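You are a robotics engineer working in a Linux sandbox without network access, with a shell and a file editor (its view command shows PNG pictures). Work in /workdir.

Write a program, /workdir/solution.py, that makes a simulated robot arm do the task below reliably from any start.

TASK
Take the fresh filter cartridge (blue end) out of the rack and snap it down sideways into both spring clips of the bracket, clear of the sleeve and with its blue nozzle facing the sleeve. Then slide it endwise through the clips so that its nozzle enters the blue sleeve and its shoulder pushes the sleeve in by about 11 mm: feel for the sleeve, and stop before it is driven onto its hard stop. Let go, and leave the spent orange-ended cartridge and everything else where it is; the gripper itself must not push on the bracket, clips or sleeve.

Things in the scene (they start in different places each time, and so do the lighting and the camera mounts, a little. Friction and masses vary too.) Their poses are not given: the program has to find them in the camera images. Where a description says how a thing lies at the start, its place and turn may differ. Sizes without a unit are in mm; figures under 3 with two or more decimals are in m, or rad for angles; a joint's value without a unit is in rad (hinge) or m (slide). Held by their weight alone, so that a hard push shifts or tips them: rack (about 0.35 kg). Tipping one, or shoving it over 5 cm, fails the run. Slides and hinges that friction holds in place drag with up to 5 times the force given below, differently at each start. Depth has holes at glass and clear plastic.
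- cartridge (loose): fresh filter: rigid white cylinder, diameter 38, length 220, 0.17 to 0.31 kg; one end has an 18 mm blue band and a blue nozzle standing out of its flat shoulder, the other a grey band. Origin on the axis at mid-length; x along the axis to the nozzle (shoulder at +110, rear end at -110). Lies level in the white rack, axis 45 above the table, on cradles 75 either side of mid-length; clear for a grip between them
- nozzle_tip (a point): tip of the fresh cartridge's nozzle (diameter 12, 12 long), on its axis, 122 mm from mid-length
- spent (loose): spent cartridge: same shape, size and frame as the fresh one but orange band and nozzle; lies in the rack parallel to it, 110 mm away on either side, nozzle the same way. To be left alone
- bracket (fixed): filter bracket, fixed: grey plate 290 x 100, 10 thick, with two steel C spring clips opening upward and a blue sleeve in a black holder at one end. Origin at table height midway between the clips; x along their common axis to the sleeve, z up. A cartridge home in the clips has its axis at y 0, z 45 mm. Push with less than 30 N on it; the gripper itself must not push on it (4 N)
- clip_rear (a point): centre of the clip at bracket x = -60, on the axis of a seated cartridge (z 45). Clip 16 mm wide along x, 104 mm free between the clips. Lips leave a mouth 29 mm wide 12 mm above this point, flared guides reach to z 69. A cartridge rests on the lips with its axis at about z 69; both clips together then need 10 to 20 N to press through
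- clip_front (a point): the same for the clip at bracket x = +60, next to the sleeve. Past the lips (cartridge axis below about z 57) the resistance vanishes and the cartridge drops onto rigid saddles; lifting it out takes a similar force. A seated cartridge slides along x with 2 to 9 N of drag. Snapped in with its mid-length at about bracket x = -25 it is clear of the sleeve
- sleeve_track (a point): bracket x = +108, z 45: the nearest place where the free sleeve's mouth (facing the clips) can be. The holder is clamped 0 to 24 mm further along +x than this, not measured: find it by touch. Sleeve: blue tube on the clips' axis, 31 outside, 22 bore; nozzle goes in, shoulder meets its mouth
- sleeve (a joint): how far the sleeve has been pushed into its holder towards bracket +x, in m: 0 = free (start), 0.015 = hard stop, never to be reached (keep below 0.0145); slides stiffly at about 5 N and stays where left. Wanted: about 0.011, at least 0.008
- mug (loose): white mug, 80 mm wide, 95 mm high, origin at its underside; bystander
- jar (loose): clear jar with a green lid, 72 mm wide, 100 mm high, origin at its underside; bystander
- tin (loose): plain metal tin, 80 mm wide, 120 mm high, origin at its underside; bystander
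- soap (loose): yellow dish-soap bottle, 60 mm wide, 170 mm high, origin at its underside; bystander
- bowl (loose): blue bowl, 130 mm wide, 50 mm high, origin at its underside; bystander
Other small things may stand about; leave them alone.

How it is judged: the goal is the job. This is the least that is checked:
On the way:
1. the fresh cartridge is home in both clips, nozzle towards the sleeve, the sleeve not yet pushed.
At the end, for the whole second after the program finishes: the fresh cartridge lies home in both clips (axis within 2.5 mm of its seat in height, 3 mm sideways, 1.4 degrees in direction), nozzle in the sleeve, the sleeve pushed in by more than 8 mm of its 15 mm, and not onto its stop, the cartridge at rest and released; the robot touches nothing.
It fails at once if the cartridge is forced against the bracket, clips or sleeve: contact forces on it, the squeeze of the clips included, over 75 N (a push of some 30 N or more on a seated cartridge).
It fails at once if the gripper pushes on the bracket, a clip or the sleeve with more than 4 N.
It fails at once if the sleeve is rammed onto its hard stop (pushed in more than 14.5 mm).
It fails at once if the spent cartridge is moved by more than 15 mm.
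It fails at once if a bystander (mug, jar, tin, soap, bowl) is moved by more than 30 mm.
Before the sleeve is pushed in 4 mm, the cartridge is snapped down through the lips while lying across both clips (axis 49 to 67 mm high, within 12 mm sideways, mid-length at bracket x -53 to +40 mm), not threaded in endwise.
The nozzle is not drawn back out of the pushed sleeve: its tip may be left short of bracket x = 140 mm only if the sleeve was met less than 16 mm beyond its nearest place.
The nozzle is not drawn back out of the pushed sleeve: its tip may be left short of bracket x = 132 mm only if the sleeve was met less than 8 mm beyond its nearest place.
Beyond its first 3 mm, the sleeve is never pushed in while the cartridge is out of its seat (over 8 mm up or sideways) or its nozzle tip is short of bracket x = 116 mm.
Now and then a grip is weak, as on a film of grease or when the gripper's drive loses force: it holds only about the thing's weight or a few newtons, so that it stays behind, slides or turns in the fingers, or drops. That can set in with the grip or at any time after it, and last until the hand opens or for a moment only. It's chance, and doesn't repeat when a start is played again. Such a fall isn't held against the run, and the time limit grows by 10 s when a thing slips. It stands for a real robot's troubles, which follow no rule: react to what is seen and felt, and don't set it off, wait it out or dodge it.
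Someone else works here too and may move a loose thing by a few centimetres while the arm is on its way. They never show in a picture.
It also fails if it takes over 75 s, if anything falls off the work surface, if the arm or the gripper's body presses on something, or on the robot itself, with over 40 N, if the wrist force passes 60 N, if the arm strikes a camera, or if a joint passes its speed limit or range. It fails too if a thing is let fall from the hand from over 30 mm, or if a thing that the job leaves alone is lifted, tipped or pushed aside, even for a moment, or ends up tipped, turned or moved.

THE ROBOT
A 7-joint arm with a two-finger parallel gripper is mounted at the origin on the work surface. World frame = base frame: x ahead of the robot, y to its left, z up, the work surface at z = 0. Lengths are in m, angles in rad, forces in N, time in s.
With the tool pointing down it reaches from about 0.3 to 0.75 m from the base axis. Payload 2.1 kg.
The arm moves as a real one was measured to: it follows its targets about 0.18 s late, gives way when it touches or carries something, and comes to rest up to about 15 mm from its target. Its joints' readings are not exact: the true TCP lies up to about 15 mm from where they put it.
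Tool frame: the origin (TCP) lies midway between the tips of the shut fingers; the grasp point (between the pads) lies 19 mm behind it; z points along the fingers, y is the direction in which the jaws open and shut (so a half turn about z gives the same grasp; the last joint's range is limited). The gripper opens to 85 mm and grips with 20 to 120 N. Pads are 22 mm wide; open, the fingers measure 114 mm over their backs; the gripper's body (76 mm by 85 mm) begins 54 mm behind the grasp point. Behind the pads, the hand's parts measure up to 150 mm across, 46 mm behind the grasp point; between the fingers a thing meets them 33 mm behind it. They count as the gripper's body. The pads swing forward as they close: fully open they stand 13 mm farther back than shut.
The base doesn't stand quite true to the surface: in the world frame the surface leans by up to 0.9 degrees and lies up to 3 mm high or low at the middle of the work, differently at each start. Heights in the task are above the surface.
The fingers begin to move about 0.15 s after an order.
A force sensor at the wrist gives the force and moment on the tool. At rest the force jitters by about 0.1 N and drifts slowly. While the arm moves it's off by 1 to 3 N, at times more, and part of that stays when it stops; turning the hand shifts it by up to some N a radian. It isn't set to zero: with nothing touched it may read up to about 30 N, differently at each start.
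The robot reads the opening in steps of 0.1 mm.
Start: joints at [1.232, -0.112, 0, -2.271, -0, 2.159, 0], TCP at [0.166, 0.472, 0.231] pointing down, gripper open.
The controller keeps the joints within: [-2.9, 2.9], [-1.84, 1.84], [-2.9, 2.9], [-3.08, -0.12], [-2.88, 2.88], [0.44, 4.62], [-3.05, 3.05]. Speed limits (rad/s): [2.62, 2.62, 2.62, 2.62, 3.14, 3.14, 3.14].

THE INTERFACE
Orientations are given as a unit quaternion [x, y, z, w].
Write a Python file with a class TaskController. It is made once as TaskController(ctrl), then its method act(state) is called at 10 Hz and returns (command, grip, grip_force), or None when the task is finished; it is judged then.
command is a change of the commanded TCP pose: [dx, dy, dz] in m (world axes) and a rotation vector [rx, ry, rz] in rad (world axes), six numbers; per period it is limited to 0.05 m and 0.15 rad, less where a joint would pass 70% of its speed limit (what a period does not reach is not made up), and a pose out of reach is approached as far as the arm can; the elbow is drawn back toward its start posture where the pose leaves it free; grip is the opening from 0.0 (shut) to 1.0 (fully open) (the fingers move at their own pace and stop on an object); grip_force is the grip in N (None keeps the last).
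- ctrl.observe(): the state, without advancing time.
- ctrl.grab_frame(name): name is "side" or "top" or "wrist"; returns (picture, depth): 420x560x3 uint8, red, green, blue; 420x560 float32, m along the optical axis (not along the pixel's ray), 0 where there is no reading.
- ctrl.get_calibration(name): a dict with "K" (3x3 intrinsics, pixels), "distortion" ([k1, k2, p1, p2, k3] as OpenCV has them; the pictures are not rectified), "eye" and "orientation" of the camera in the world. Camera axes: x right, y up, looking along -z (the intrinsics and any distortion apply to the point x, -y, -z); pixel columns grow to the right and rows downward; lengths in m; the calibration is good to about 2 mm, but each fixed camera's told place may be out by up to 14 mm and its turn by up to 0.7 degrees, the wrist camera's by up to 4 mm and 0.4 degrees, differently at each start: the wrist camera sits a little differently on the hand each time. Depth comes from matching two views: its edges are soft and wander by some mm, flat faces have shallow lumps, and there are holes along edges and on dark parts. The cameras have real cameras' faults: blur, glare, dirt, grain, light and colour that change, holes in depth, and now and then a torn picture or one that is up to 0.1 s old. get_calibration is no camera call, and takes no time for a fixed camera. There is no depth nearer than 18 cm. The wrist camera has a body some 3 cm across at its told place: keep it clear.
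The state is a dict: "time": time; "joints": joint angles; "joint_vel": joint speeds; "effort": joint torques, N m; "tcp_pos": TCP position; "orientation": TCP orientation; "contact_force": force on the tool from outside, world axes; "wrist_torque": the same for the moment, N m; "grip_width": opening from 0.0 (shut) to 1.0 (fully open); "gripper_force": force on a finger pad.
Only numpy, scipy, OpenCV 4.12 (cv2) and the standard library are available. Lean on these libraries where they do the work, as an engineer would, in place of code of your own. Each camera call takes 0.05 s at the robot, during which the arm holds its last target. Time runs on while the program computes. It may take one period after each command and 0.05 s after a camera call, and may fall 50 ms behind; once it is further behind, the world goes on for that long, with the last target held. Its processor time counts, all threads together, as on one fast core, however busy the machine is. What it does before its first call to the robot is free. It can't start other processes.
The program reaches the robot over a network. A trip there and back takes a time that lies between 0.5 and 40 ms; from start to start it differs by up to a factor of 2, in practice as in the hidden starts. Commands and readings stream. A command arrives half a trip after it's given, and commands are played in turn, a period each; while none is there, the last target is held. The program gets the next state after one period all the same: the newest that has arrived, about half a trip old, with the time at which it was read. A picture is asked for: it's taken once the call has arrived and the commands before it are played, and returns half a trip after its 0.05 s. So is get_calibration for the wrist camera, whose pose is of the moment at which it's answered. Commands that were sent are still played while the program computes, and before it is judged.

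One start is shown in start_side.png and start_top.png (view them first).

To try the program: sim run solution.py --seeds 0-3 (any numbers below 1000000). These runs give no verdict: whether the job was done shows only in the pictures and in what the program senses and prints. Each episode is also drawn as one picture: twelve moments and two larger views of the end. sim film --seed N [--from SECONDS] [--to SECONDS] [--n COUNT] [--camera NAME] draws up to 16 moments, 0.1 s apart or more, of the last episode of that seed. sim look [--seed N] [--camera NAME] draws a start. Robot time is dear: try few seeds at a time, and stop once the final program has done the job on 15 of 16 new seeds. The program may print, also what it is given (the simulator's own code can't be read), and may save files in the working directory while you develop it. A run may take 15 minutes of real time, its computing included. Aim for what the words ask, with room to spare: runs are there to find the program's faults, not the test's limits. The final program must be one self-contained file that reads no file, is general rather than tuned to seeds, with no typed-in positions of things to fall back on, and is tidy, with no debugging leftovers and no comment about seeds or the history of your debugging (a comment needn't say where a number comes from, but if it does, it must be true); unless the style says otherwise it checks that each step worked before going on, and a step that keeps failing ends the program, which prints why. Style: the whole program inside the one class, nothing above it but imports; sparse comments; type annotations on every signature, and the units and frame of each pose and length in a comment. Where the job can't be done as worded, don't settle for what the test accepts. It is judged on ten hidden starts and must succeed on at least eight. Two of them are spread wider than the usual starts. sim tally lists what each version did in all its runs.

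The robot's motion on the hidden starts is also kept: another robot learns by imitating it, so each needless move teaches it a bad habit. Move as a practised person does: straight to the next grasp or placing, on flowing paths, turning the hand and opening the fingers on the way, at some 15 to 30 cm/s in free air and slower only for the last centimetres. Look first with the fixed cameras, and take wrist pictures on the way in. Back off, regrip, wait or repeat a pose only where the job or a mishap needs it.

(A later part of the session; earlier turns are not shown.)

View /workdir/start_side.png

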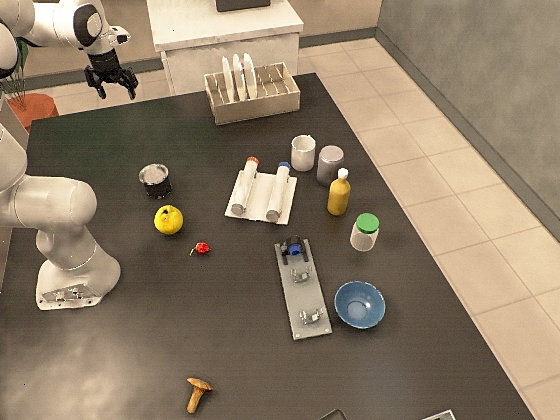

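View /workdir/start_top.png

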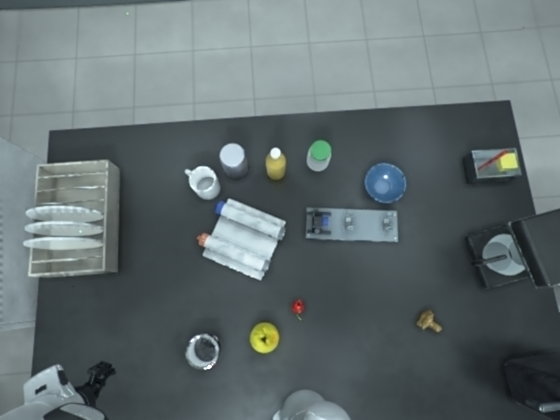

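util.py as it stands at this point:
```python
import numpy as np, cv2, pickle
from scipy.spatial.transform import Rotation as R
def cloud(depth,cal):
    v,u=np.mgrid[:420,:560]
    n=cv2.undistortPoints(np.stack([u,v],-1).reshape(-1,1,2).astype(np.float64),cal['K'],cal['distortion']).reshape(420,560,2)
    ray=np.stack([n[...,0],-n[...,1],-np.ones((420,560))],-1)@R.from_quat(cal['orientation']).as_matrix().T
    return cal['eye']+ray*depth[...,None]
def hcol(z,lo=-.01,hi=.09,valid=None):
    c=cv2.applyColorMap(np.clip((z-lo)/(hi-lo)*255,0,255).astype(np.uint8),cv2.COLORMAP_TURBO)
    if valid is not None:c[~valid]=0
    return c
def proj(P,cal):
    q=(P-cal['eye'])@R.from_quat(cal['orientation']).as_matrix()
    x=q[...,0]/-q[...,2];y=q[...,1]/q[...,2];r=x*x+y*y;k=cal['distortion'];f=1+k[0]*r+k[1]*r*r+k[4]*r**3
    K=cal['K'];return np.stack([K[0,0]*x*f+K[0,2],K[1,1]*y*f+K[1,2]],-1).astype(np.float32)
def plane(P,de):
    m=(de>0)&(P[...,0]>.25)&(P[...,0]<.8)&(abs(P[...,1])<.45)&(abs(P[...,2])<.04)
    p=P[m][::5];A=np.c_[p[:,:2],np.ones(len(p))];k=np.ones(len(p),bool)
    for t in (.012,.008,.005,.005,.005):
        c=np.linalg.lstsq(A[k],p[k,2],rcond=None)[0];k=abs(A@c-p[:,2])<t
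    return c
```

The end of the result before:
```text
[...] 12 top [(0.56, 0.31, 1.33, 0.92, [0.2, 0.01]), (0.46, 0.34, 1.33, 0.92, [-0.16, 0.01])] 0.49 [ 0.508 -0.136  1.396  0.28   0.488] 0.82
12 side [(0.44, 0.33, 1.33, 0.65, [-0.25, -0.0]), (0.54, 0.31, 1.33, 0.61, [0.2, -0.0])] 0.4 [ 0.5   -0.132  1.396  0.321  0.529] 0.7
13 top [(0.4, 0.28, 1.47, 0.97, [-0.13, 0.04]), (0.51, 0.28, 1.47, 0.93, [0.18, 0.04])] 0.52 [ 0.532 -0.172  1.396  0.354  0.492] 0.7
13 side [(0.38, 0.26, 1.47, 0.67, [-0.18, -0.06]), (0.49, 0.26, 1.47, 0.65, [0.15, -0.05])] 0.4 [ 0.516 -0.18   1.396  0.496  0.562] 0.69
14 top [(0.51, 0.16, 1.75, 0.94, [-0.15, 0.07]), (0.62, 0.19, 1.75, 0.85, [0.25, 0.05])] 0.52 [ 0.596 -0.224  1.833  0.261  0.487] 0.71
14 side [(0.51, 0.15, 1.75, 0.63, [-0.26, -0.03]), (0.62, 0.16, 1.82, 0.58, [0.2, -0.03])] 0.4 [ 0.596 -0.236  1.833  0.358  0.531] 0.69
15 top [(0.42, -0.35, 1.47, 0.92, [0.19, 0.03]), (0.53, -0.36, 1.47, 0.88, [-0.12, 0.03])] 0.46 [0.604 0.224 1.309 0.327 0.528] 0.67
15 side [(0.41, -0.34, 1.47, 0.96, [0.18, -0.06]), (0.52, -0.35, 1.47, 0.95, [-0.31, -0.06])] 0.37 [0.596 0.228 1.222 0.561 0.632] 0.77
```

```bash
cd /workdir; { cat util.py; sed -e '1d' -e '/^if __name__/,$d' coarse.py; cat <<'E'
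class TaskController:
    def __init__(s,c): s.c=c;s.g=s.run();s.log=[];s.fr=[];s.grip=1.
    def act(s,st):
        s.st=st
        try: cmd=next(s.g)
        except StopIteration:
            pickle.dump((s.log,s.fr),open('/workdir/data/ex.pkl','wb'));return None
        s.log.append((st,s.p.copy(),s.R.as_quat()));return cmd,s.grip,60.
    def pic(s,tag):
        a=s.c.observe();im,de=s.c.grab_frame('wrist');b=s.c.observe();cal=s.c.get_calibration('wrist');s.fr.append((tag,im,de,cal,a,b,s.c.observe()))
    def move(s,p,yaw,T,wait=8,pics=False):
        p0=s.p.copy();y0=s.yaw;n=int(T*10)
        for i in range(1,n+1+wait):
            u=min(i/n,1);u=u*u*(3-2*u);q=p0+(np.array(p)-p0)*u;y=y0+(yaw-y0)*u
            Rn=R.from_euler('z',y)*R.from_euler('x',np.pi)
            cmd=np.r_[q-s.p,(Rn*s.R.inv()).as_rotvec()];s.p=q;s.R=Rn;s.yaw=y
            yield cmd
            if pics and i%3==0:s.pic('mv')
    def run(s):
        im,de=s.c.grab_frame('top');cal=s.c.get_calibration('top');H,V,c=hmap(im,de,cal)
        cs=carts(H,V)[:2];ca=max(cs,key=lambda p:blue(im,cal,c,p)[0]);b=brk(H,V);print(ca,b)
        s.p=s.st['tcp_pos'].copy();s.R=R.from_quat(s.st['orientation']);m=s.R.as_matrix();s.yaw=np.arctan2(m[1,0],m[0,0])
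        ax=np.array([np.cos(b[2]),np.sin(b[2]),0]);B=np.array([b[0],b[1],0])
        yield from s.move(B+ax*.06+[0,0,.22],b[2]-np.pi,3);s.pic('b')
        yield from s.move(B+ax*.11+[0,0,.11],b[2]-np.pi,1);s.pic('b')
        yield from s.move(B-ax*.02+[0,0,.11],b[2]-np.pi,1);s.pic('b')
        yield from s.move(B+ax*.02+[0,0,.11],b[2]-np.pi,3,wait=5)
        yield from s.move([ca[0],ca[1],.2],ca[2]-np.pi,2.5,pics=True);s.pic('c')
        yield from s.move([ca[0],ca[1],.11],ca[2]-np.pi,1);s.pic('c')
E
} > ex.py; sim run ex.py --seeds 0-0
python3 -c "
from util import *
np.set_printoptions(precision=1,suppress=True,linewidth=200)
L,F=pickle.load(open('data/ex.pkl','rb'))
for st,p,q in L: print('%.3f'%st['time'],p*1e3,(st['tcp_pos']-p)*1e3,np.degrees((R.from_quat(st['orientation'])*R.from_quat(q).inv()).as_rotvec()),st['contact_force']-L[0][0]['contact_force'],'%.2f'%st['joints'][6])
for f in F: print(f[0],f[4]['time'],f[5]['time'],f[6]['time'])
S=[f for f in F if f[0]!='mv']
cv2.imwrite('m.png',np.vstack([np.hstack([f[1][...,::-1],hcol(cloud(f[2],f[3])[...,2],valid=f[2]>0)]) for f in S]))
"
```

View /workdir/m.png

```text
seed 0: ran (20.01 s, 0.47 s of it while the program computed)
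  peaks (forces smoothed over 0.04 s; joint_speed as a share of its limit): {'wrist_N': 1.61, 'joint_speed': 0.37}
  printed:
    (np.float64(0.5640000000000001), np.float64(-0.08799999999999997), np.float64(1.6755160819145565), np.float32(0.9137011)) (np.float64(0.508), np.float64(0.272), np.float64(1.2217304763960306), np.float64(0.26745331766458585), np.float64(0.5147482191761529))
seed 0 drawn, picture: /workdir/pics/film_17_0.png
1 run
0.000 [167.5 471.5 232.2] [-1.2  0.5  0. ] [ 0.1 -0.   0.6] [0. 0. 0.] 0.00
0.642 [170.9 470.2 232. ] [-4.6  1.9  0.2] [ 0.1 -0.   2.3] [-0.1 -0.1  0.1] 0.00
0.742 [176.5 468.  231.9] [-10.1   4.    0.4] [ 0.1 -0.   5.1] [-0.1 -0.1 -0.1] -0.00
0.842 [183.9 465.  231.6] [-16.7   6.7   0.6] [ 0.1 -0.   8.5] [-0.4  0.   0.1] 0.00
0.942 [193.1 461.4 231.3] [-23.    9.3   0.9] [ 0.1 -0.  11.7] [-0.7 -0.4 -0.3] 0.02
1.042 [204.  457.1 230.9] [-28.5  11.6   1.3] [ 0.1 -0.  14.7] [-0.6  0.6  0.2] 0.05
1.142 [216.3 452.2 230.5] [-33.3  13.6   1.7] [ 0.1  0.  17.5] [-0.3  0.5 -0.1] 0.09
1.242 [229.8 446.8 230.1] [-37.6  15.2   2.1] [ 0.2  0.1 19.9] [-0.9  0.7 -0.2] 0.15
1.342 [244.5 441.  229.6] [-41.5  16.4   2.6] [ 0.2  0.1 22.2] [-0.6  0.4 -0.9] 0.21
1.442 [260.2 434.8 229. ] [-45.2  17.1   3.1] [ 0.2  0.1 24.1] [ 0.  -0.4 -0.2] 0.29
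1.542 [276.7 428.2 228.5] [-48.7  17.2   3.5] [ 0.3  0.2 25.8] [-0.4  0.6 -0.2] 0.38
1.642 [293.8 421.4 227.9] [-52.2  16.7   3.6] [ 0.3  0.3 27.2] [0.5 0.2 1.1] 0.47
1.742 [311.4 414.5 227.3] [-55.5  15.5   3.1] [ 0.2  0.4 28.4] [ 0.4  0.2 -0.1] 0.57
1.842 [329.3 407.4 226.7] [-58.1  14.8   3. ] [ 0.2  0.4 29.3] [-0.  -0.2 -0.4] 0.67
1.942 [347.4 400.2 226.1] [-59.8  14.7   3.1] [ 0.3  0.4 30. ] [ 0.9 -0.2 -0.4] 0.78
2.042 [365.5 393.  225.5] [-60.8  14.5   3.2] [ 0.3  0.4 30.5] [ 0.8 -0.  -0.4] 0.90
2.142 [383.4 385.9 224.9] [-61.2  14.4   3.3] [ 0.3  0.3 30.9] [-0.4  0.3 -0. ] 1.01
2.242 [401.  378.9 224.3] [-60.8  14.    3.2] [ 0.3  0.2 31.2] [ 0.4 -0.8  0.1] 1.12
2.342 [418.1 372.1 223.7] [-59.8  13.5   3.1] [ 0.2  0.1 31.2] [ 0.5  0.1 -0.3] 1.24
2.442 [434.6 365.6 223.2] [-58.1  12.8   3. ] [ 0.2 -0.1 30.8] [ 0.2  0.1 -0.9] 1.35
2.542 [450.3 359.4 222.6] [-55.7  11.7   2.7] [ 0.1 -0.3 30.1] [-1.  -0.7 -0.1] 1.47
2.642 [465.  353.6 222.1] [-52.7  10.6   2.5] [-0.1 -0.6 29.1] [ 0.2 -0.7 -0.2] 1.58
2.742 [478.6 348.2 221.7] [-49.3   9.4   2.2] [-0.2 -0.8 27.7] [ 0.2  0.1 -1. ] 1.70
2.842 [490.9 343.3 221.3] [-45.8   8.2   1.8] [-0.2 -1.  26. ] [-0.1 -1.1 -0.2] 1.80
2.942 [501.7 339.  220.9] [-42.1   6.8   1.4] [-0.2 -1.  23.9] [ 0.6 -0.4 -0.1] 1.91
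3.042 [510.9 335.4 220.6] [-37.9   5.1   1.2] [-0.2 -1.  21.7] [-0.2 -0.6  0.7] 2.00
3.142 [518.4 332.4 220.3] [-33.2   3.3   0.9] [-0.2 -0.9 19.1] [-0.2 -1.2  0. ] 2.09
3.242 [523.9 330.2 220.2] [-27.8   1.4   0.7] [-0.2 -0.9 16.3] [ 0.1 -1.2  0.1] 2.16
3.342 [527.3 328.8 220. ] [-22.   -0.6   0.3] [-0.2 -0.9 13.2] [-0.2 -1.5 -0.4] 2.23
3.442 [528.5 328.4 220. ] [-15.4  -2.8   0. ] [-0.3 -0.9  9.9] [-0.4 -1.   0.4] 2.29
3.542 [528.5 328.4 220. ] [-9.3 -4.8 -0.3] [-0.3 -0.9  6.9] [ 0.  -1.1 -0.8] 2.33
3.642 [528.5 328.4 220. ] [-5.1 -6.3 -0.6] [-0.4 -0.9  4.9] [-0.3 -1.2 -0.8] 2.36
3.742 [528.5 328.4 220. ] [-2.6 -7.1 -0.8] [-0.4 -0.9  3.8] [-0.4 -1.1 -0.4] 2.38
3.842 [528.5 328.4 220. ] [-1.8 -6.9 -0.8] [-0.4 -0.9  3.3] [-0.3 -1.2 -0.1] 2.38
3.942 [528.5 328.4 220. ] [-2.  -6.2 -0.6] [-0.3 -0.8  3.1] [-0.7 -0.8 -0.3] 2.39
4.042 [528.5 328.4 220. ] [-2.3 -5.4 -0.5] [-0.3 -0.8  3. ] [-0.5 -0.6  0. ] 2.39
4.142 [528.5 328.4 220. ] [-2.5 -4.9 -0.5] [-0.2 -0.7  2.9] [-0.5 -1.  -0.2] 2.39
4.242 [528.5 328.4 220. ] [-2.5 -4.7 -0.6] [-0.1 -0.7  2.9] [-0.3 -0.9  0.1] 2.39
4.342 [529.  329.7 216.9] [-3.1 -5.8  2.4] [-0.  -0.6  2.8] [-0.4 -1.  -0.5] 2.39
4.575 [530.3 333.3 208.6] [-4.5 -9.  10.6] [ 0.1 -0.5  2.8] [-0.3 -1.  -0.3] 2.40
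4.675 [532.2 338.5 196.2] [ -6.6 -14.   22.7] [ 0.1 -0.5  2.7] [-0.4 -1.1 -0.1] 2.40
4.775 [534.5 344.9 181.3] [ -9.7 -19.8  35.8] [ 0.1 -0.3  2.7] [-0.5 -1.7  0.5] 2.40
4.875 [537.1 351.9 165. ] [-13.3 -25.1  46.8] [-0.1  0.   2.7] [-0.5 -1.6  0.5] 2.40
4.975 [539.6 358.8 148.7] [-15.4 -28.2  53.3] [-0.2  0.1  2.8] [-0.4 -1.7  0.5] 2.41
5.075 [541.9 365.2 133.8] [-16.2 -29.   54.3] [-0.3  0.1  2.8] [-0.5 -1.8 -0. ] 2.41
5.175 [543.8 370.5 121.4] [-16.  -27.8  49.8] [-0.5  0.1  2.9] [-0.8 -2.1 -0.2] 2.42
5.275 [545.1 374.1 113.1] [-15.1 -24.8  40.6] [-0.6  0.1  2.9] [-0.4 -1.5 -0.4] 2.43
5.375 [545.6 375.4 110. ] [-13.3 -19.9  27.2] [-0.8  0.2  3. ] [-0.4 -0.6 -0.3] 2.43
5.475 [545.6 375.4 110. ] [-11.1 -14.5  13.5] [-0.9  0.2  3. ] [-0.4 -0.8 -0.5] 2.44
5.575 [545.6 375.4 110. ] [ -9.3 -10.6   3.7] [-0.9  0.2  3. ] [-0.4 -0.7 -0.6] 2.44
5.675 [545.6 375.4 110. ] [-7.9 -8.3 -1.3] [-0.9  0.3  2.9] [ 0.1 -0.9 -0.5] 2.44
5.775 [545.6 375.4 110. ] [-6.7 -7.2 -1.9] [-0.8  0.3  2.9] [-0.3 -1.  -0.3] 2.45
5.875 [545.6 375.4 110. ] [-5.4 -6.6 -0.7] [-0.6  0.2  2.8] [-0.1 -1.1  0.1] 2.45
5.975 [545.6 375.4 110. ] [-4.5 -6.1  0.2] [-0.5  0.1  2.8] [-0.2 -1.2  0.2] 2.45
6.075 [545.6 375.4 110. ] [-4.3 -5.8  0.5] [-0.4  0.1  2.7] [-0.4 -0.8 -0.1] 2.45
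6.175 [545.6 375.4 110. ] [-4.4 -5.6  0.4] [-0.3  0.2  2.7] [-0.3 -0.9 -0.2] 2.45
6.275 [544.4 371.9 110. ] [-3.4 -1.9  0.4] [-0.3  0.2  2.7] [-0.3 -0.9 -0.3] 2.45
6.508 [541.  362.7 110. ] [-0.3  7.7  0.3] [-0.2  0.3  2.6] [-0.4 -1.  -0.1] 2.45
6.608 [536. 349. 110.] [ 4.8 21.2  0.2] [-0.2  0.3  2.6] [-0.4 -0.7 -0.3] 2.45
6.708 [530.  332.4 110. ] [11.7 36.5  0.2] [-0.1  0.3  2.4] [-0.2 -0.3 -0. ] 2.45
6.808 [523.4 314.3 110. ] [19.6 50.1 -0.7] [-0.2  0.4  2.1] [-0.1 -0.4 -0. ] 2.45
6.908 [516.8 296.2 110. ] [25.8 58.8 -2.9] [-0.2  0.5  1.4] [-0.4  0.2  0.3] 2.45
7.008 [510.8 279.6 110. ] [29.2 61.7 -4.9] [-0.3  0.7  0.7] [-0.1 -0.7 -0.1] 2.44
7.108 [505.8 265.9 110. ] [29.8 58.7 -5.7] [-0.2  0.8  0.3] [-0.3 -0.2  0.1] 2.43
7.208 [502.4 256.6 110. ] [27.5 50.4 -5.3] [-0.2  0.9  0.1] [-0.4 -0.7 -0.1] 2.41
7.308 [501.2 253.2 110. ] [22.6 36.8 -4.5] [-0.1  1.  -0. ] [-0.1 -1.  -0.1] 2.39
7.408 [501.2 253.2 110. ] [16.4 22.1 -3.6] [-0.   1.  -0.1] [-0.6 -1.   0.1] 2.38
7.508 [501.2 253.2 110. ] [11.1 11.7 -2.8] [ 0.  1. -0.] [-0.6 -1.1 -0.2] 2.37
7.608 [501.2 253.2 110. ] [ 7.1  6.1 -2.3] [ 0.1  1.  -0. ] [-0.5 -1.4 -0.3] 2.36
7.708 [501.2 253.2 110. ] [ 4.8  4.5 -2. ] [0.1 0.9 0. ] [-0.5 -0.6 -0.2] 2.36
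7.808 [501.2 253.2 110. ] [ 4.   3.9 -2. ] [0.1 0.9 0.1] [-0.1 -0.7 -0.3] 2.36
7.908 [501.2 253.2 110. ] [ 3.8  3.7 -2.3] [0.1 0.9 0.1] [-0.  -0.7 -0.1] 2.36
8.008 [501.2 253.2 110. ] [ 3.7  3.7 -2.5] [0.1 0.9 0.1] [-0.1 -0.9 -0.1] 2.36
8.108 [501.2 253.2 110. ] [ 3.6  4.  -2.5] [0.  0.9 0.2] [ 0.1 -0.8 -0.1] 2.36
8.208 [501.2 253.3 110. ] [ 3.4  4.1 -2.5] [0.  0.9 0.2] [-0.2 -0.8  0.2] 2.36
8.450 [501.3 253.7 110. ] [ 3.3  3.8 -2.6] [0.  0.9 0.3] [-0.2 -0.8  0.3] 2.36
8.550 [501.5 254.3 110. ] [ 3.1  3.1 -2.6] [0.  0.9 0.3] [-0.3 -0.9  0. ] 2.36
8.650 [501.8 255.  110. ] [ 2.8  2.4 -2.5] [0.1 0.9 0.3] [-0.2 -1.1 -0. ] 2.36
8.750 [502.2 256.  110. ] [ 2.4  1.7 -2.6] [0.1 0.9 0.4] [-0.2 -0.9 -0. ] 2.36
8.850 [502.6 257.1 110. ] [ 1.8  0.9 -2.5] [0.1 0.9 0.4] [-0.3 -0.8 -0.1] 2.36
8.950 [503.  258.4 110. ] [ 1.1  0.2 -2.6] [0.1 0.9 0.5] [-0.7 -1.1 -0. ] 2.36
9.050 [503.6 259.8 110. ] [ 0.4 -0.6 -2.6] [0.1 0.9 0.5] [-0.6 -1.4 -0.2] 2.36
9.150 [504.1 261.3 110. ] [-0.5 -1.4 -2.6] [0.1 0.9 0.6] [-0.3 -1.1 -0. ] 2.36
9.250 [504.7 263.  110. ] [-1.5 -2.2 -2.6] [0.2 0.9 0.7] [-0.4 -1.1  0.2] 2.36
9.350 [505.3 264.7 110. ] [-2.5 -2.9 -2.5] [0.2 0.9 0.8] [ 0.1 -1.  -0.1] 2.36
9.450 [506.  266.4 110. ] [-3.6 -3.8 -2.5] [0.2 0.9 0.9] [-0.4 -1.1 -0.1] 2.36
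9.550 [506.6 268.3 110. ] [-4.6 -4.5 -2.5] [0.2 0.9 1. ] [-0.2 -1.2 -0.3] 2.36
9.650 [507.3 270.1 110. ] [-5.8 -5.3 -2.5] [0.3 0.9 1.2] [-0.3 -1.6  0. ] 2.36
9.750 [508. 272. 110.] [-7.  -6.1 -2.5] [0.3 0.9 1.3] [-0.4 -1.6 -0.2] 2.36
9.850 [508.7 273.9 110. ] [-7.9 -6.7 -2.2] [0.3 0.8 1.4] [-0.1 -1.2  0.2] 2.36
9.950 [509.4 275.7 110. ] [-8.4 -7.1 -1.5] [0.4 0.8 1.5] [-0.4 -1.2  0. ] 2.36
10.050 [510.  277.6 110. ] [-8.6 -7.3 -0.5] [0.5 0.6 1.6] [-0.6 -0.7 -0.3] 2.36
10.150 [510.7 279.3 110. ] [-8.7 -7.4  0.4] [0.6 0.5 1.7] [-0.  -0.6 -0.1] 2.36
10.250 [511.3 281.  110. ] [-8.8 -7.6  1.3] [0.7 0.4 1.9] [-0.6 -1.1 -0. ] 2.36
10.350 [511.9 282.7 110. ] [-8.8 -7.5  2. ] [0.7 0.3 2. ] [-0.4 -1.4 -0.1] 2.36
10.450 [512.4 284.2 110. ] [-8.7 -7.4  2.1] [0.8 0.3 2.1] [-0.4 -0.7 -0.4] 2.36
10.550 [513.  285.6 110. ] [-8.4 -7.2  2. ] [0.8 0.2 2.2] [-0.4 -1.   0. ] 2.36
10.650 [513.4 286.9 110. ] [-8.  -6.9  1.8] [0.9 0.2 2.2] [-0.1 -1.3  0.2] 2.36
10.750 [513.8 288.  110. ] [-7.6 -6.5  1.6] [0.9 0.2 2.3] [-0.6 -1.2  0.1] 2.36
10.850 [514.2 289.  110. ] [-7.2 -6.   1.4] [0.9 0.1 2.3] [-0.6 -1.  -0. ] 2.36
10.950 [514.5 289.7 110. ] [-6.7 -5.4  1.3] [1.  0.1 2.3] [-0.2 -1.  -0.4] 2.36
11.050 [514.7 290.3 110. ] [-6.3 -4.9  1.2] [1.  0.  2.3] [-0.1 -1.  -0.3] 2.36
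11.150 [514.8 290.7 110. ] [-5.8 -4.1  1.2] [ 1.  -0.   2.3] [-0.7 -1.1 -0.5] 2.37
11.250 [514.8 290.8 110. ] [-5.4 -3.5  1.1] [ 1.  -0.   2.3] [-0.6 -1.1 -0.3] 2.37
11.350 [514.8 290.8 110. ] [-5.  -2.8  1.1] [ 1.  -0.1  2.3] [-0.8 -1.  -0.4] 2.37
11.450 [514.8 290.8 110. ] [-4.7 -2.4  1. ] [ 1.  -0.1  2.3] [-0.6 -1.  -0.4] 2.37
11.550 [514.8 290.8 110. ] [-4.6 -2.2  1. ] [ 1.  -0.1  2.3] [-0.4 -0.8 -0.3] 2.37
11.650 [514.8 290.8 110. ] [-4.5 -2.1  1. ] [ 1.  -0.1  2.3] [-0.5 -0.9 -0.2] 2.37
11.750 [514.8 290.8 110. ] [-4.5 -2.   1. ] [ 1.  -0.1  2.3] [-0.4 -1.1 -0.2] 2.37
11.850 [515.1 289.  110.4] [-4.7 -0.3  0.6] [ 1.  -0.1  2.2] [-0.5 -1.1 -0.2] 2.37
11.950 [515.7 283.9 111.6] [-5.4  4.9 -0.6] [ 1.  -0.1  1.8] [-0.3 -1.  -0.4] 2.37
12.050 [516.8 275.7 113.6] [-6.5 13.  -2.6] [ 1.  -0.1  1.3] [-0.5 -1.  -0.4] 2.37
12.150 [518.2 264.8 116.2] [-7.7 23.4 -5.2] [ 1.  -0.1  0.5] [-0.2 -0.8 -0.3] 2.37
12.383 [520.  251.4 119.4] [-5.5 28.7 -8.6] [ 0.8 -0.1 -1. ] [-0.6 -1.1 -0.1] 2.37
12.483 [522.  235.8 123.1] [ -5.9  41.  -12.3] [ 0.7 -0.1 -2.1] [-0.2 -0.2  0.1] 2.37
12.583 [524.2 218.3 127.2] [ -5.6  52.6 -16. ] [ 0.6 -0.  -2.9] [-0.4  0.2 -0.5] 2.35
12.825 [526.7 199.3 131.7] [  2.8  45.6 -13.7] [ 0.5 -0.  -2.8] [ 0.2 -2.1  0.1] 2.28
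12.925 [529.4 178.9 136.6] [  2.   58.9 -16.2] [ 0.5 -0.1 -3.7] [-0.1 -0.6 -0.3] 2.25
13.025 [532.1 157.5 141.7] [  0.7  69.9 -18.9] [ 0.5 -0.  -4.1] [-0.6 -0.5 -0.3] 2.22
13.258 [535.  135.3 146.9] [  4.5  52.2 -15.2] [ 0.3 -0.1 -3.6] [-0.  -2.3  0. ] 2.11
13.358 [537.9 112.8 152.3] [  2.6  64.6 -17.6] [ 0.3 -0.1 -4.4] [-0.  -0.4 -0.2] 2.08
13.458 [540.9  90.  157.7] [  0.8  74.7 -20. ] [ 0.2 -0.1 -4.6] [-0.7  0.6  0.2] 2.04
13.692 [543.8  67.5 163.1] [  4.4  52.1 -15.1] [ 0.1 -0.2 -3.8] [ 0.4 -2.2  0.3] 1.92
13.792 [546.7  45.3 168.3] [  2.5  63.3 -17.3] [ 0.1 -0.2 -4.5] [-0.8 -0.9  0.2] 1.88
13.892 [549.5  23.9 173.4] [  1.   71.7 -19.2] [ 0.1 -0.2 -4.6] [-0.4  0.3 -0.4] 1.84
14.125 [552.1   3.5 178.3] [  2.4  46.7 -14.7] [-0.  -0.2 -3.5] [ 0.  -2.3  0.2] 1.71
14.225 [554.6 -15.5 182.8] [  0.3  55.3 -16.6] [-0.  -0.3 -4. ] [-0.2  0.1 -0. ] 1.68
14.325 [556.9 -33.  186.9] [ -1.9  61.  -18.4] [-0.  -0.3 -3.9] [-0.1  0.3 -0.5] 1.64
14.558 [558.9 -48.6 190.6] [ -3.1  37.  -14.6] [-0.1 -0.3 -2.7] [ 0.  -2.6 -0.1] 1.53
14.658 [560.6 -62.  193.8] [ -4.6  41.8 -15.6] [-0.1 -0.3 -2.9] [-0.5 -0.5 -0.4] 1.50
14.758 [562.  -72.9 196.4] [ -5.   43.6 -15.4] [-0.1 -0.4 -2.6] [-0.2 -0.1 -0.4] 1.46
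15.000 [563.1 -81.1 198.4] [-3.5 22.2 -8.5] [-0.2 -0.5 -1.4] [-0.4 -2.2 -0.1] 1.38
15.100 [563.8 -86.2 199.6] [-3.9 22.  -8. ] [-0.2 -0.5 -1.3] [-0.3 -0.2  0.1] 1.36
15.200 [564. -88. 200.] [-3.8 18.6 -6.4] [-0.2 -0.5 -0.8] [-0.  -0.8 -0.1] 1.34
15.433 [564. -88. 200.] [-3.1  4.8 -1.6] [-0.2 -0.6  0.1] [ 0.  -1.5 -0.2] 1.30
15.533 [564. -88. 200.] [-3.1  2.8 -0.9] [-0.2 -0.6  0.3] [-0.3 -1.2 -0.3] 1.30
15.633 [564. -88. 200.] [-3.1  2.1 -0.6] [-0.2 -0.6  0.4] [ 0.3 -1.  -0.2] 1.29
15.867 [564. -88. 200.] [-3.1  2.  -0.6] [-0.2 -0.6  0.5] [ 0.2 -0.6 -0.2] 1.29
15.967 [564. -88. 200.] [-3.1  2.1 -0.6] [-0.2 -0.6  0.5] [ 0.2 -0.5 -0.3] 1.29
16.067 [564. -88. 200.] [-3.   2.3 -0.6] [-0.2 -0.6  0.5] [ 0.2 -0.7 -0.3] 1.29
16.300 [564. -88. 200.] [-3.   2.4 -0.7] [-0.1 -0.6  0.5] [ 0.1 -0.8 -0.3] 1.29
16.400 [564. -88. 200.] [-3.   2.5 -0.7] [-0.1 -0.6  0.5] [-0.2 -0.8 -0.2] 1.29
16.500 [564.  -88.  197.5] [-3.   2.6  1.8] [-0.1 -0.6  0.5] [ 0.1 -0.6 -0.3] 1.29
16.858 [564.  -88.  190.6] [-3.   2.7  8.6] [ 0.  -0.6  0.5] [-0.  -0.6 -0.3] 1.29
16.958 [564.  -88.  180.6] [-3.   2.7 18.6] [ 0.  -0.6  0.5] [-0.1 -0.8 -0.3] 1.29
17.058 [564.  -88.  168.3] [-3.2  2.8 29.7] [ 0.  -0.5  0.5] [ 0.1 -0.8  0.6] 1.29
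17.158 [564. -88. 155.] [-4.   2.9 39.2] [ 0.1 -0.1  0.5] [-0.5 -0.7  0.6] 1.29
17.258 [564.  -88.  141.7] [-3.4  2.6 45.5] [0.  0.2 0.5] [-0.3 -1.2  0.4] 1.29
17.358 [564.  -88.  129.4] [-1.6  1.9 47.3] [-0.   0.3  0.5] [-0.3 -1.3  0.3] 1.29
17.458 [564.  -88.  119.4] [-0.2  1.3 43.8] [-0.2  0.4  0.5] [-0.1 -1.  -0.2] 1.29
17.558 [564.  -88.  112.5] [ 0.3  0.9 36. ] [-0.3  0.5  0.6] [-0.4 -0.5 -1.2] 1.29
17.658 [564. -88. 110.] [ 0.4  0.6 24.7] [-0.4  0.6  0.6] [-0.6 -0.4 -0.1] 1.29
17.758 [564. -88. 110.] [ 0.4  0.3 13.3] [-0.4  0.7  0.6] [-0.4 -0.8 -0.6] 1.29
17.858 [564. -88. 110.] [0.5 0.2 5.4] [-0.4  0.8  0.6] [ 0.1 -0.6 -1. ] 1.29
17.958 [564. -88. 110.] [0.7 0.2 1.6] [-0.4  0.8  0.6] [-0.  -0.8 -0.1] 1.29
18.058 [564. -88. 110.] [1.  0.2 1. ] [-0.4  0.7  0.6] [ 0.2 -0.9  0.5] 1.29
18.158 [564. -88. 110.] [1.2 0.2 1. ] [-0.4  0.7  0.6] [ 0.2 -0.9  0.2] 1.29
18.258 [564. -88. 110.] [1.2 0.4 1. ] [-0.3  0.7  0.6] [-0.  -1.   0.1] 1.29
18.358 [564. -88. 110.] [1.3 0.4 1. ] [-0.3  0.7  0.6] [ 0.  -1.1  0.2] 1.29
18.458 [564. -88. 110.] [1.3 0.5 0.9] [-0.3  0.7  0.6] [ 0.  -1.2  0.2] 1.29
b 4.3417 4.4417 4.475
b 6.275 6.3667 6.4083
b 8.2083 8.3083 8.35
mv 12.15 12.2417 12.2833
mv 12.5833 12.6833 12.725
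mv 13.025 13.1167 13.1583
mv 13.4583 13.55 13.5917
mv 13.8917 13.9917 14.025
mv 14.325 14.4167 14.4583
mv 14.7583 14.8583 14.9
mv 15.2 15.2917 15.3333
mv 15.6333 15.725 15.7667
mv 16.0667 16.1667 16.2
mv 16.5 16.5917 16.6333
c 16.6333 16.725 16.7583
c 18.5583 18.65 18.6917
```

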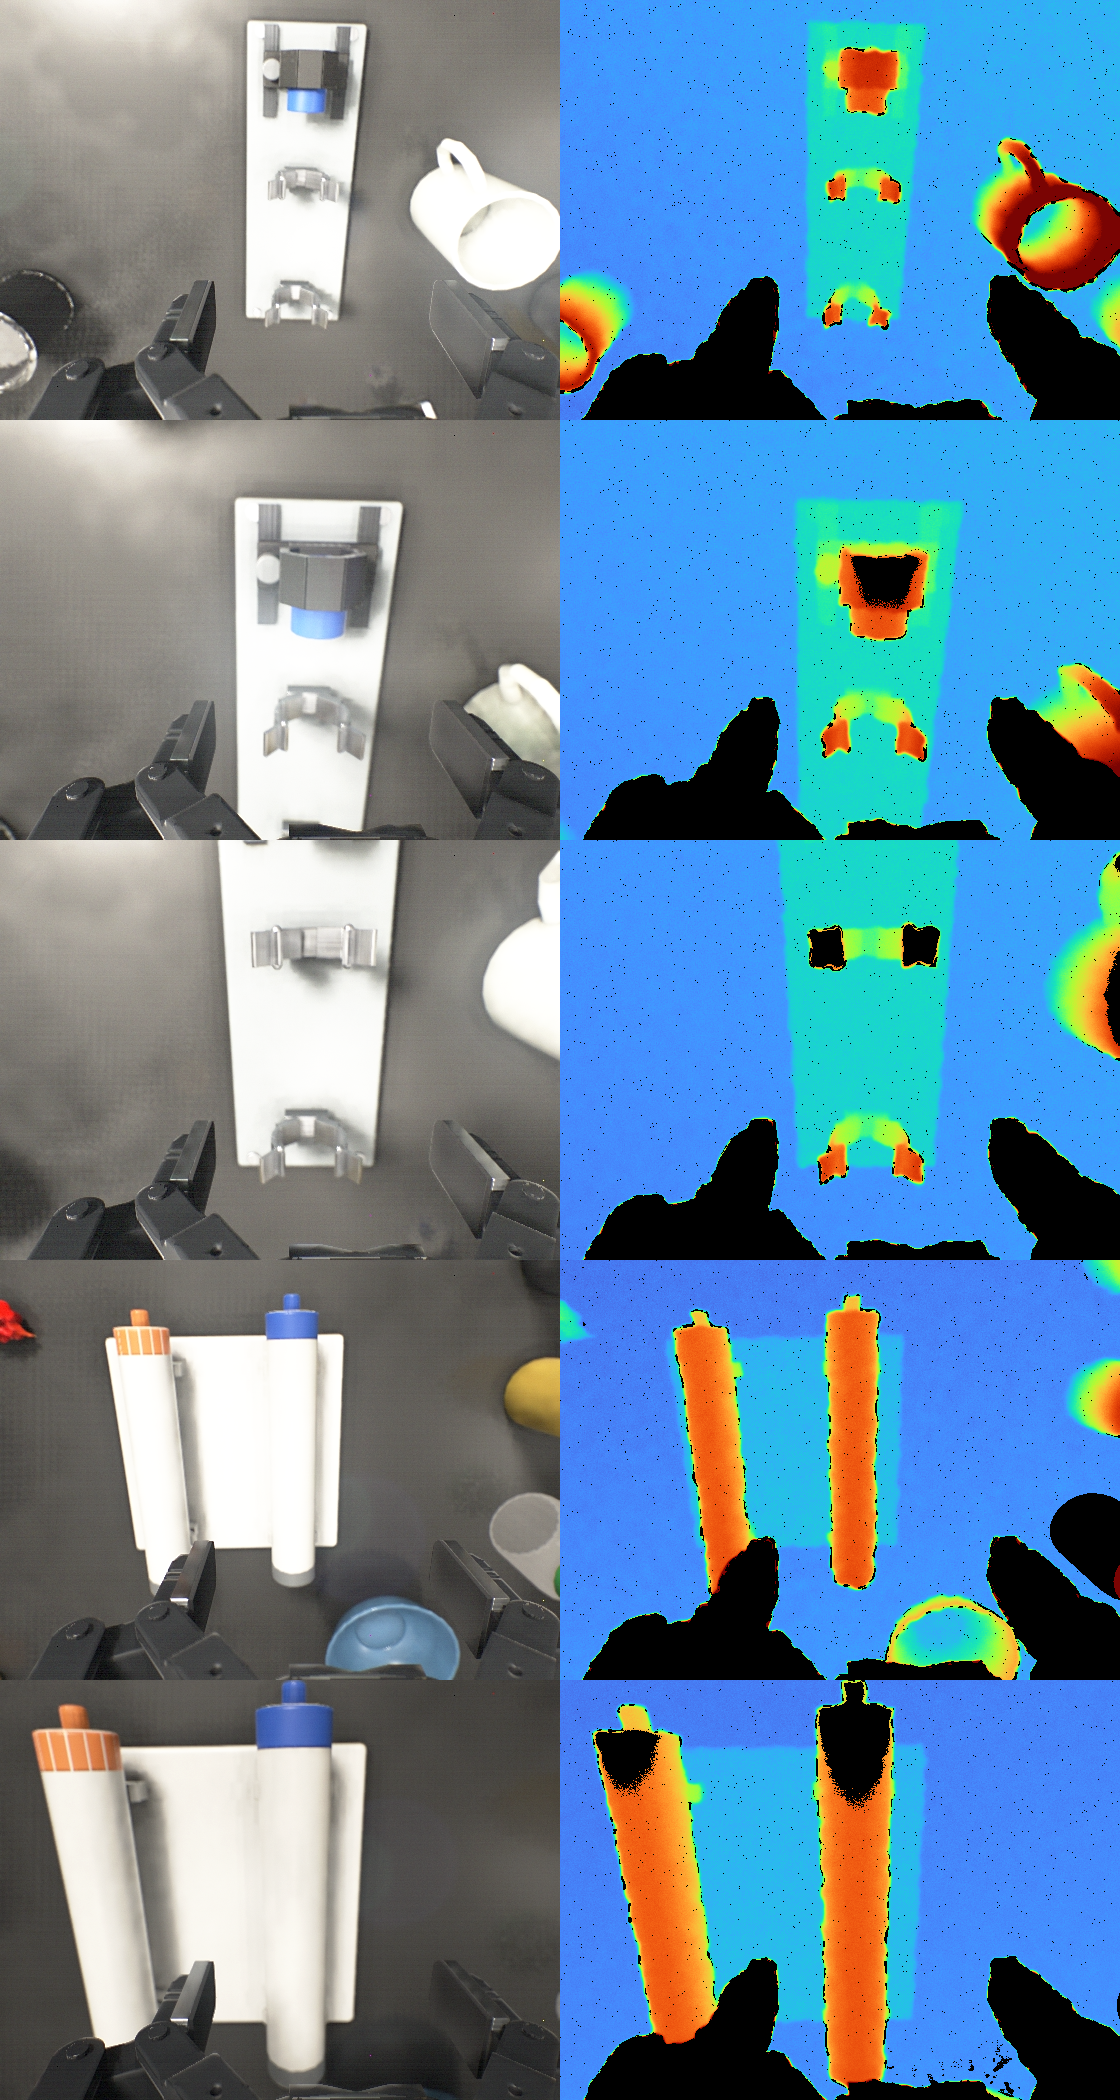

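```bash
cd /workdir; cp data/ex.pkl data/ex0.pkl; python3 -c "
from util import *
L,F=pickle.load(open('data/ex0.pkl','rb'))
out=[]
a=1.2217;ax=np.array([np.cos(a),np.sin(a)]);ay=np.array([-ax[1],ax[0]]);B=np.array([.508,.272])
for f in F[:3]:
  _,im,de,cal=f[:4];P=cloud(de,cal);c=plane(P,de);print(c)
  h=P[...,2]-P[...,:2]@c[:2]-c[2];xy=P[...,:2]-B;x=xy@ax;y=xy@ay;m=de>0
  pl=m&(abs(x)<.03)&(abs(y)<.03);print('plate',np.median(h[pl]))
  img=np.zeros((420,900,3),np.uint8);o=np.argsort(h[m]);u=((x[m]+.13)*2500).astype(int)[o];v=((.08-y[m])*2500).astype(int)[o];col=hcol(h)[m][o]
  for du in range(2):
   for dv in range(2):
    k=(u>=0)&(u<898)&(v>=0)&(v<418);img[v[k]+dv,u[k]+du]=col[k]
  Y,X=np.mgrid[:420,:900]/2500;X=X-.13;Y=.08-Y;W=B+X[...,None]*ax+Y[...,None]*ay
  o=cv2.remap(im[...,::-1].copy(),proj(np.dstack([W,W@c[:2]+c[2]+.01]),cal),None,1)
  for g in (img,o):
    for t in range(-120,230,20):cv2.line(g,(int((t+130)*2.5),0),(int((t+130)*2.5),20),(0,0,255));cv2.putText(g,str(t),(int((t+130)*2.5)-10,35),0,.35,(0,0,255))
  out.append(np.hstack([img,o]))
  for lo,hi in ((-.08,-.04),(.04,.08),(.1,.2)):
    k=m&(x>lo)&(x<hi)&(abs(y)<.04)&(h>.045)
    if k.sum():print(np.percentile(x[k],[2,50,98]).round(4),np.percentile(y[k],[2,50,98]).round(4),np.percentile(h[k],[50,98]).round(4))
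cv2.imwrite('m.png',np.vstack(out))
"
```

View /workdir/m.png

```text
[0.01147865 0.00324473 0.00396248]
plate 0.009913187138802064
[-0.0778 -0.0642 -0.057 ] [-0.0345  0.0092  0.0227] [0.0596 0.0649]
[0.0448 0.0558 0.0633] [-0.0323 -0.019   0.0247] [0.0597 0.0654]
[0.1178 0.1416 0.1591] [-0.0213 -0.0006  0.019 ] [0.0614 0.0679]
[0.01231881 0.00291512 0.00380163]
plate 0.009905294993048597
[0.0437 0.0577 0.0649] [-0.0319 -0.0179  0.0247] [0.0599 0.0662]
[0.1176 0.137  0.1612] [-0.0218  0.0013  0.0201] [0.0587 0.0665]
[0.01070007 0.00323458 0.00366405]
plate 0.009916772166215481
[-0.0772 -0.0628 -0.0555] [-0.0321 -0.0184  0.0246] [0.0601 0.0662]
[0.0445 0.0512 0.0652] [-0.0332  0.0129  0.03  ] [0.05   0.0561]
```

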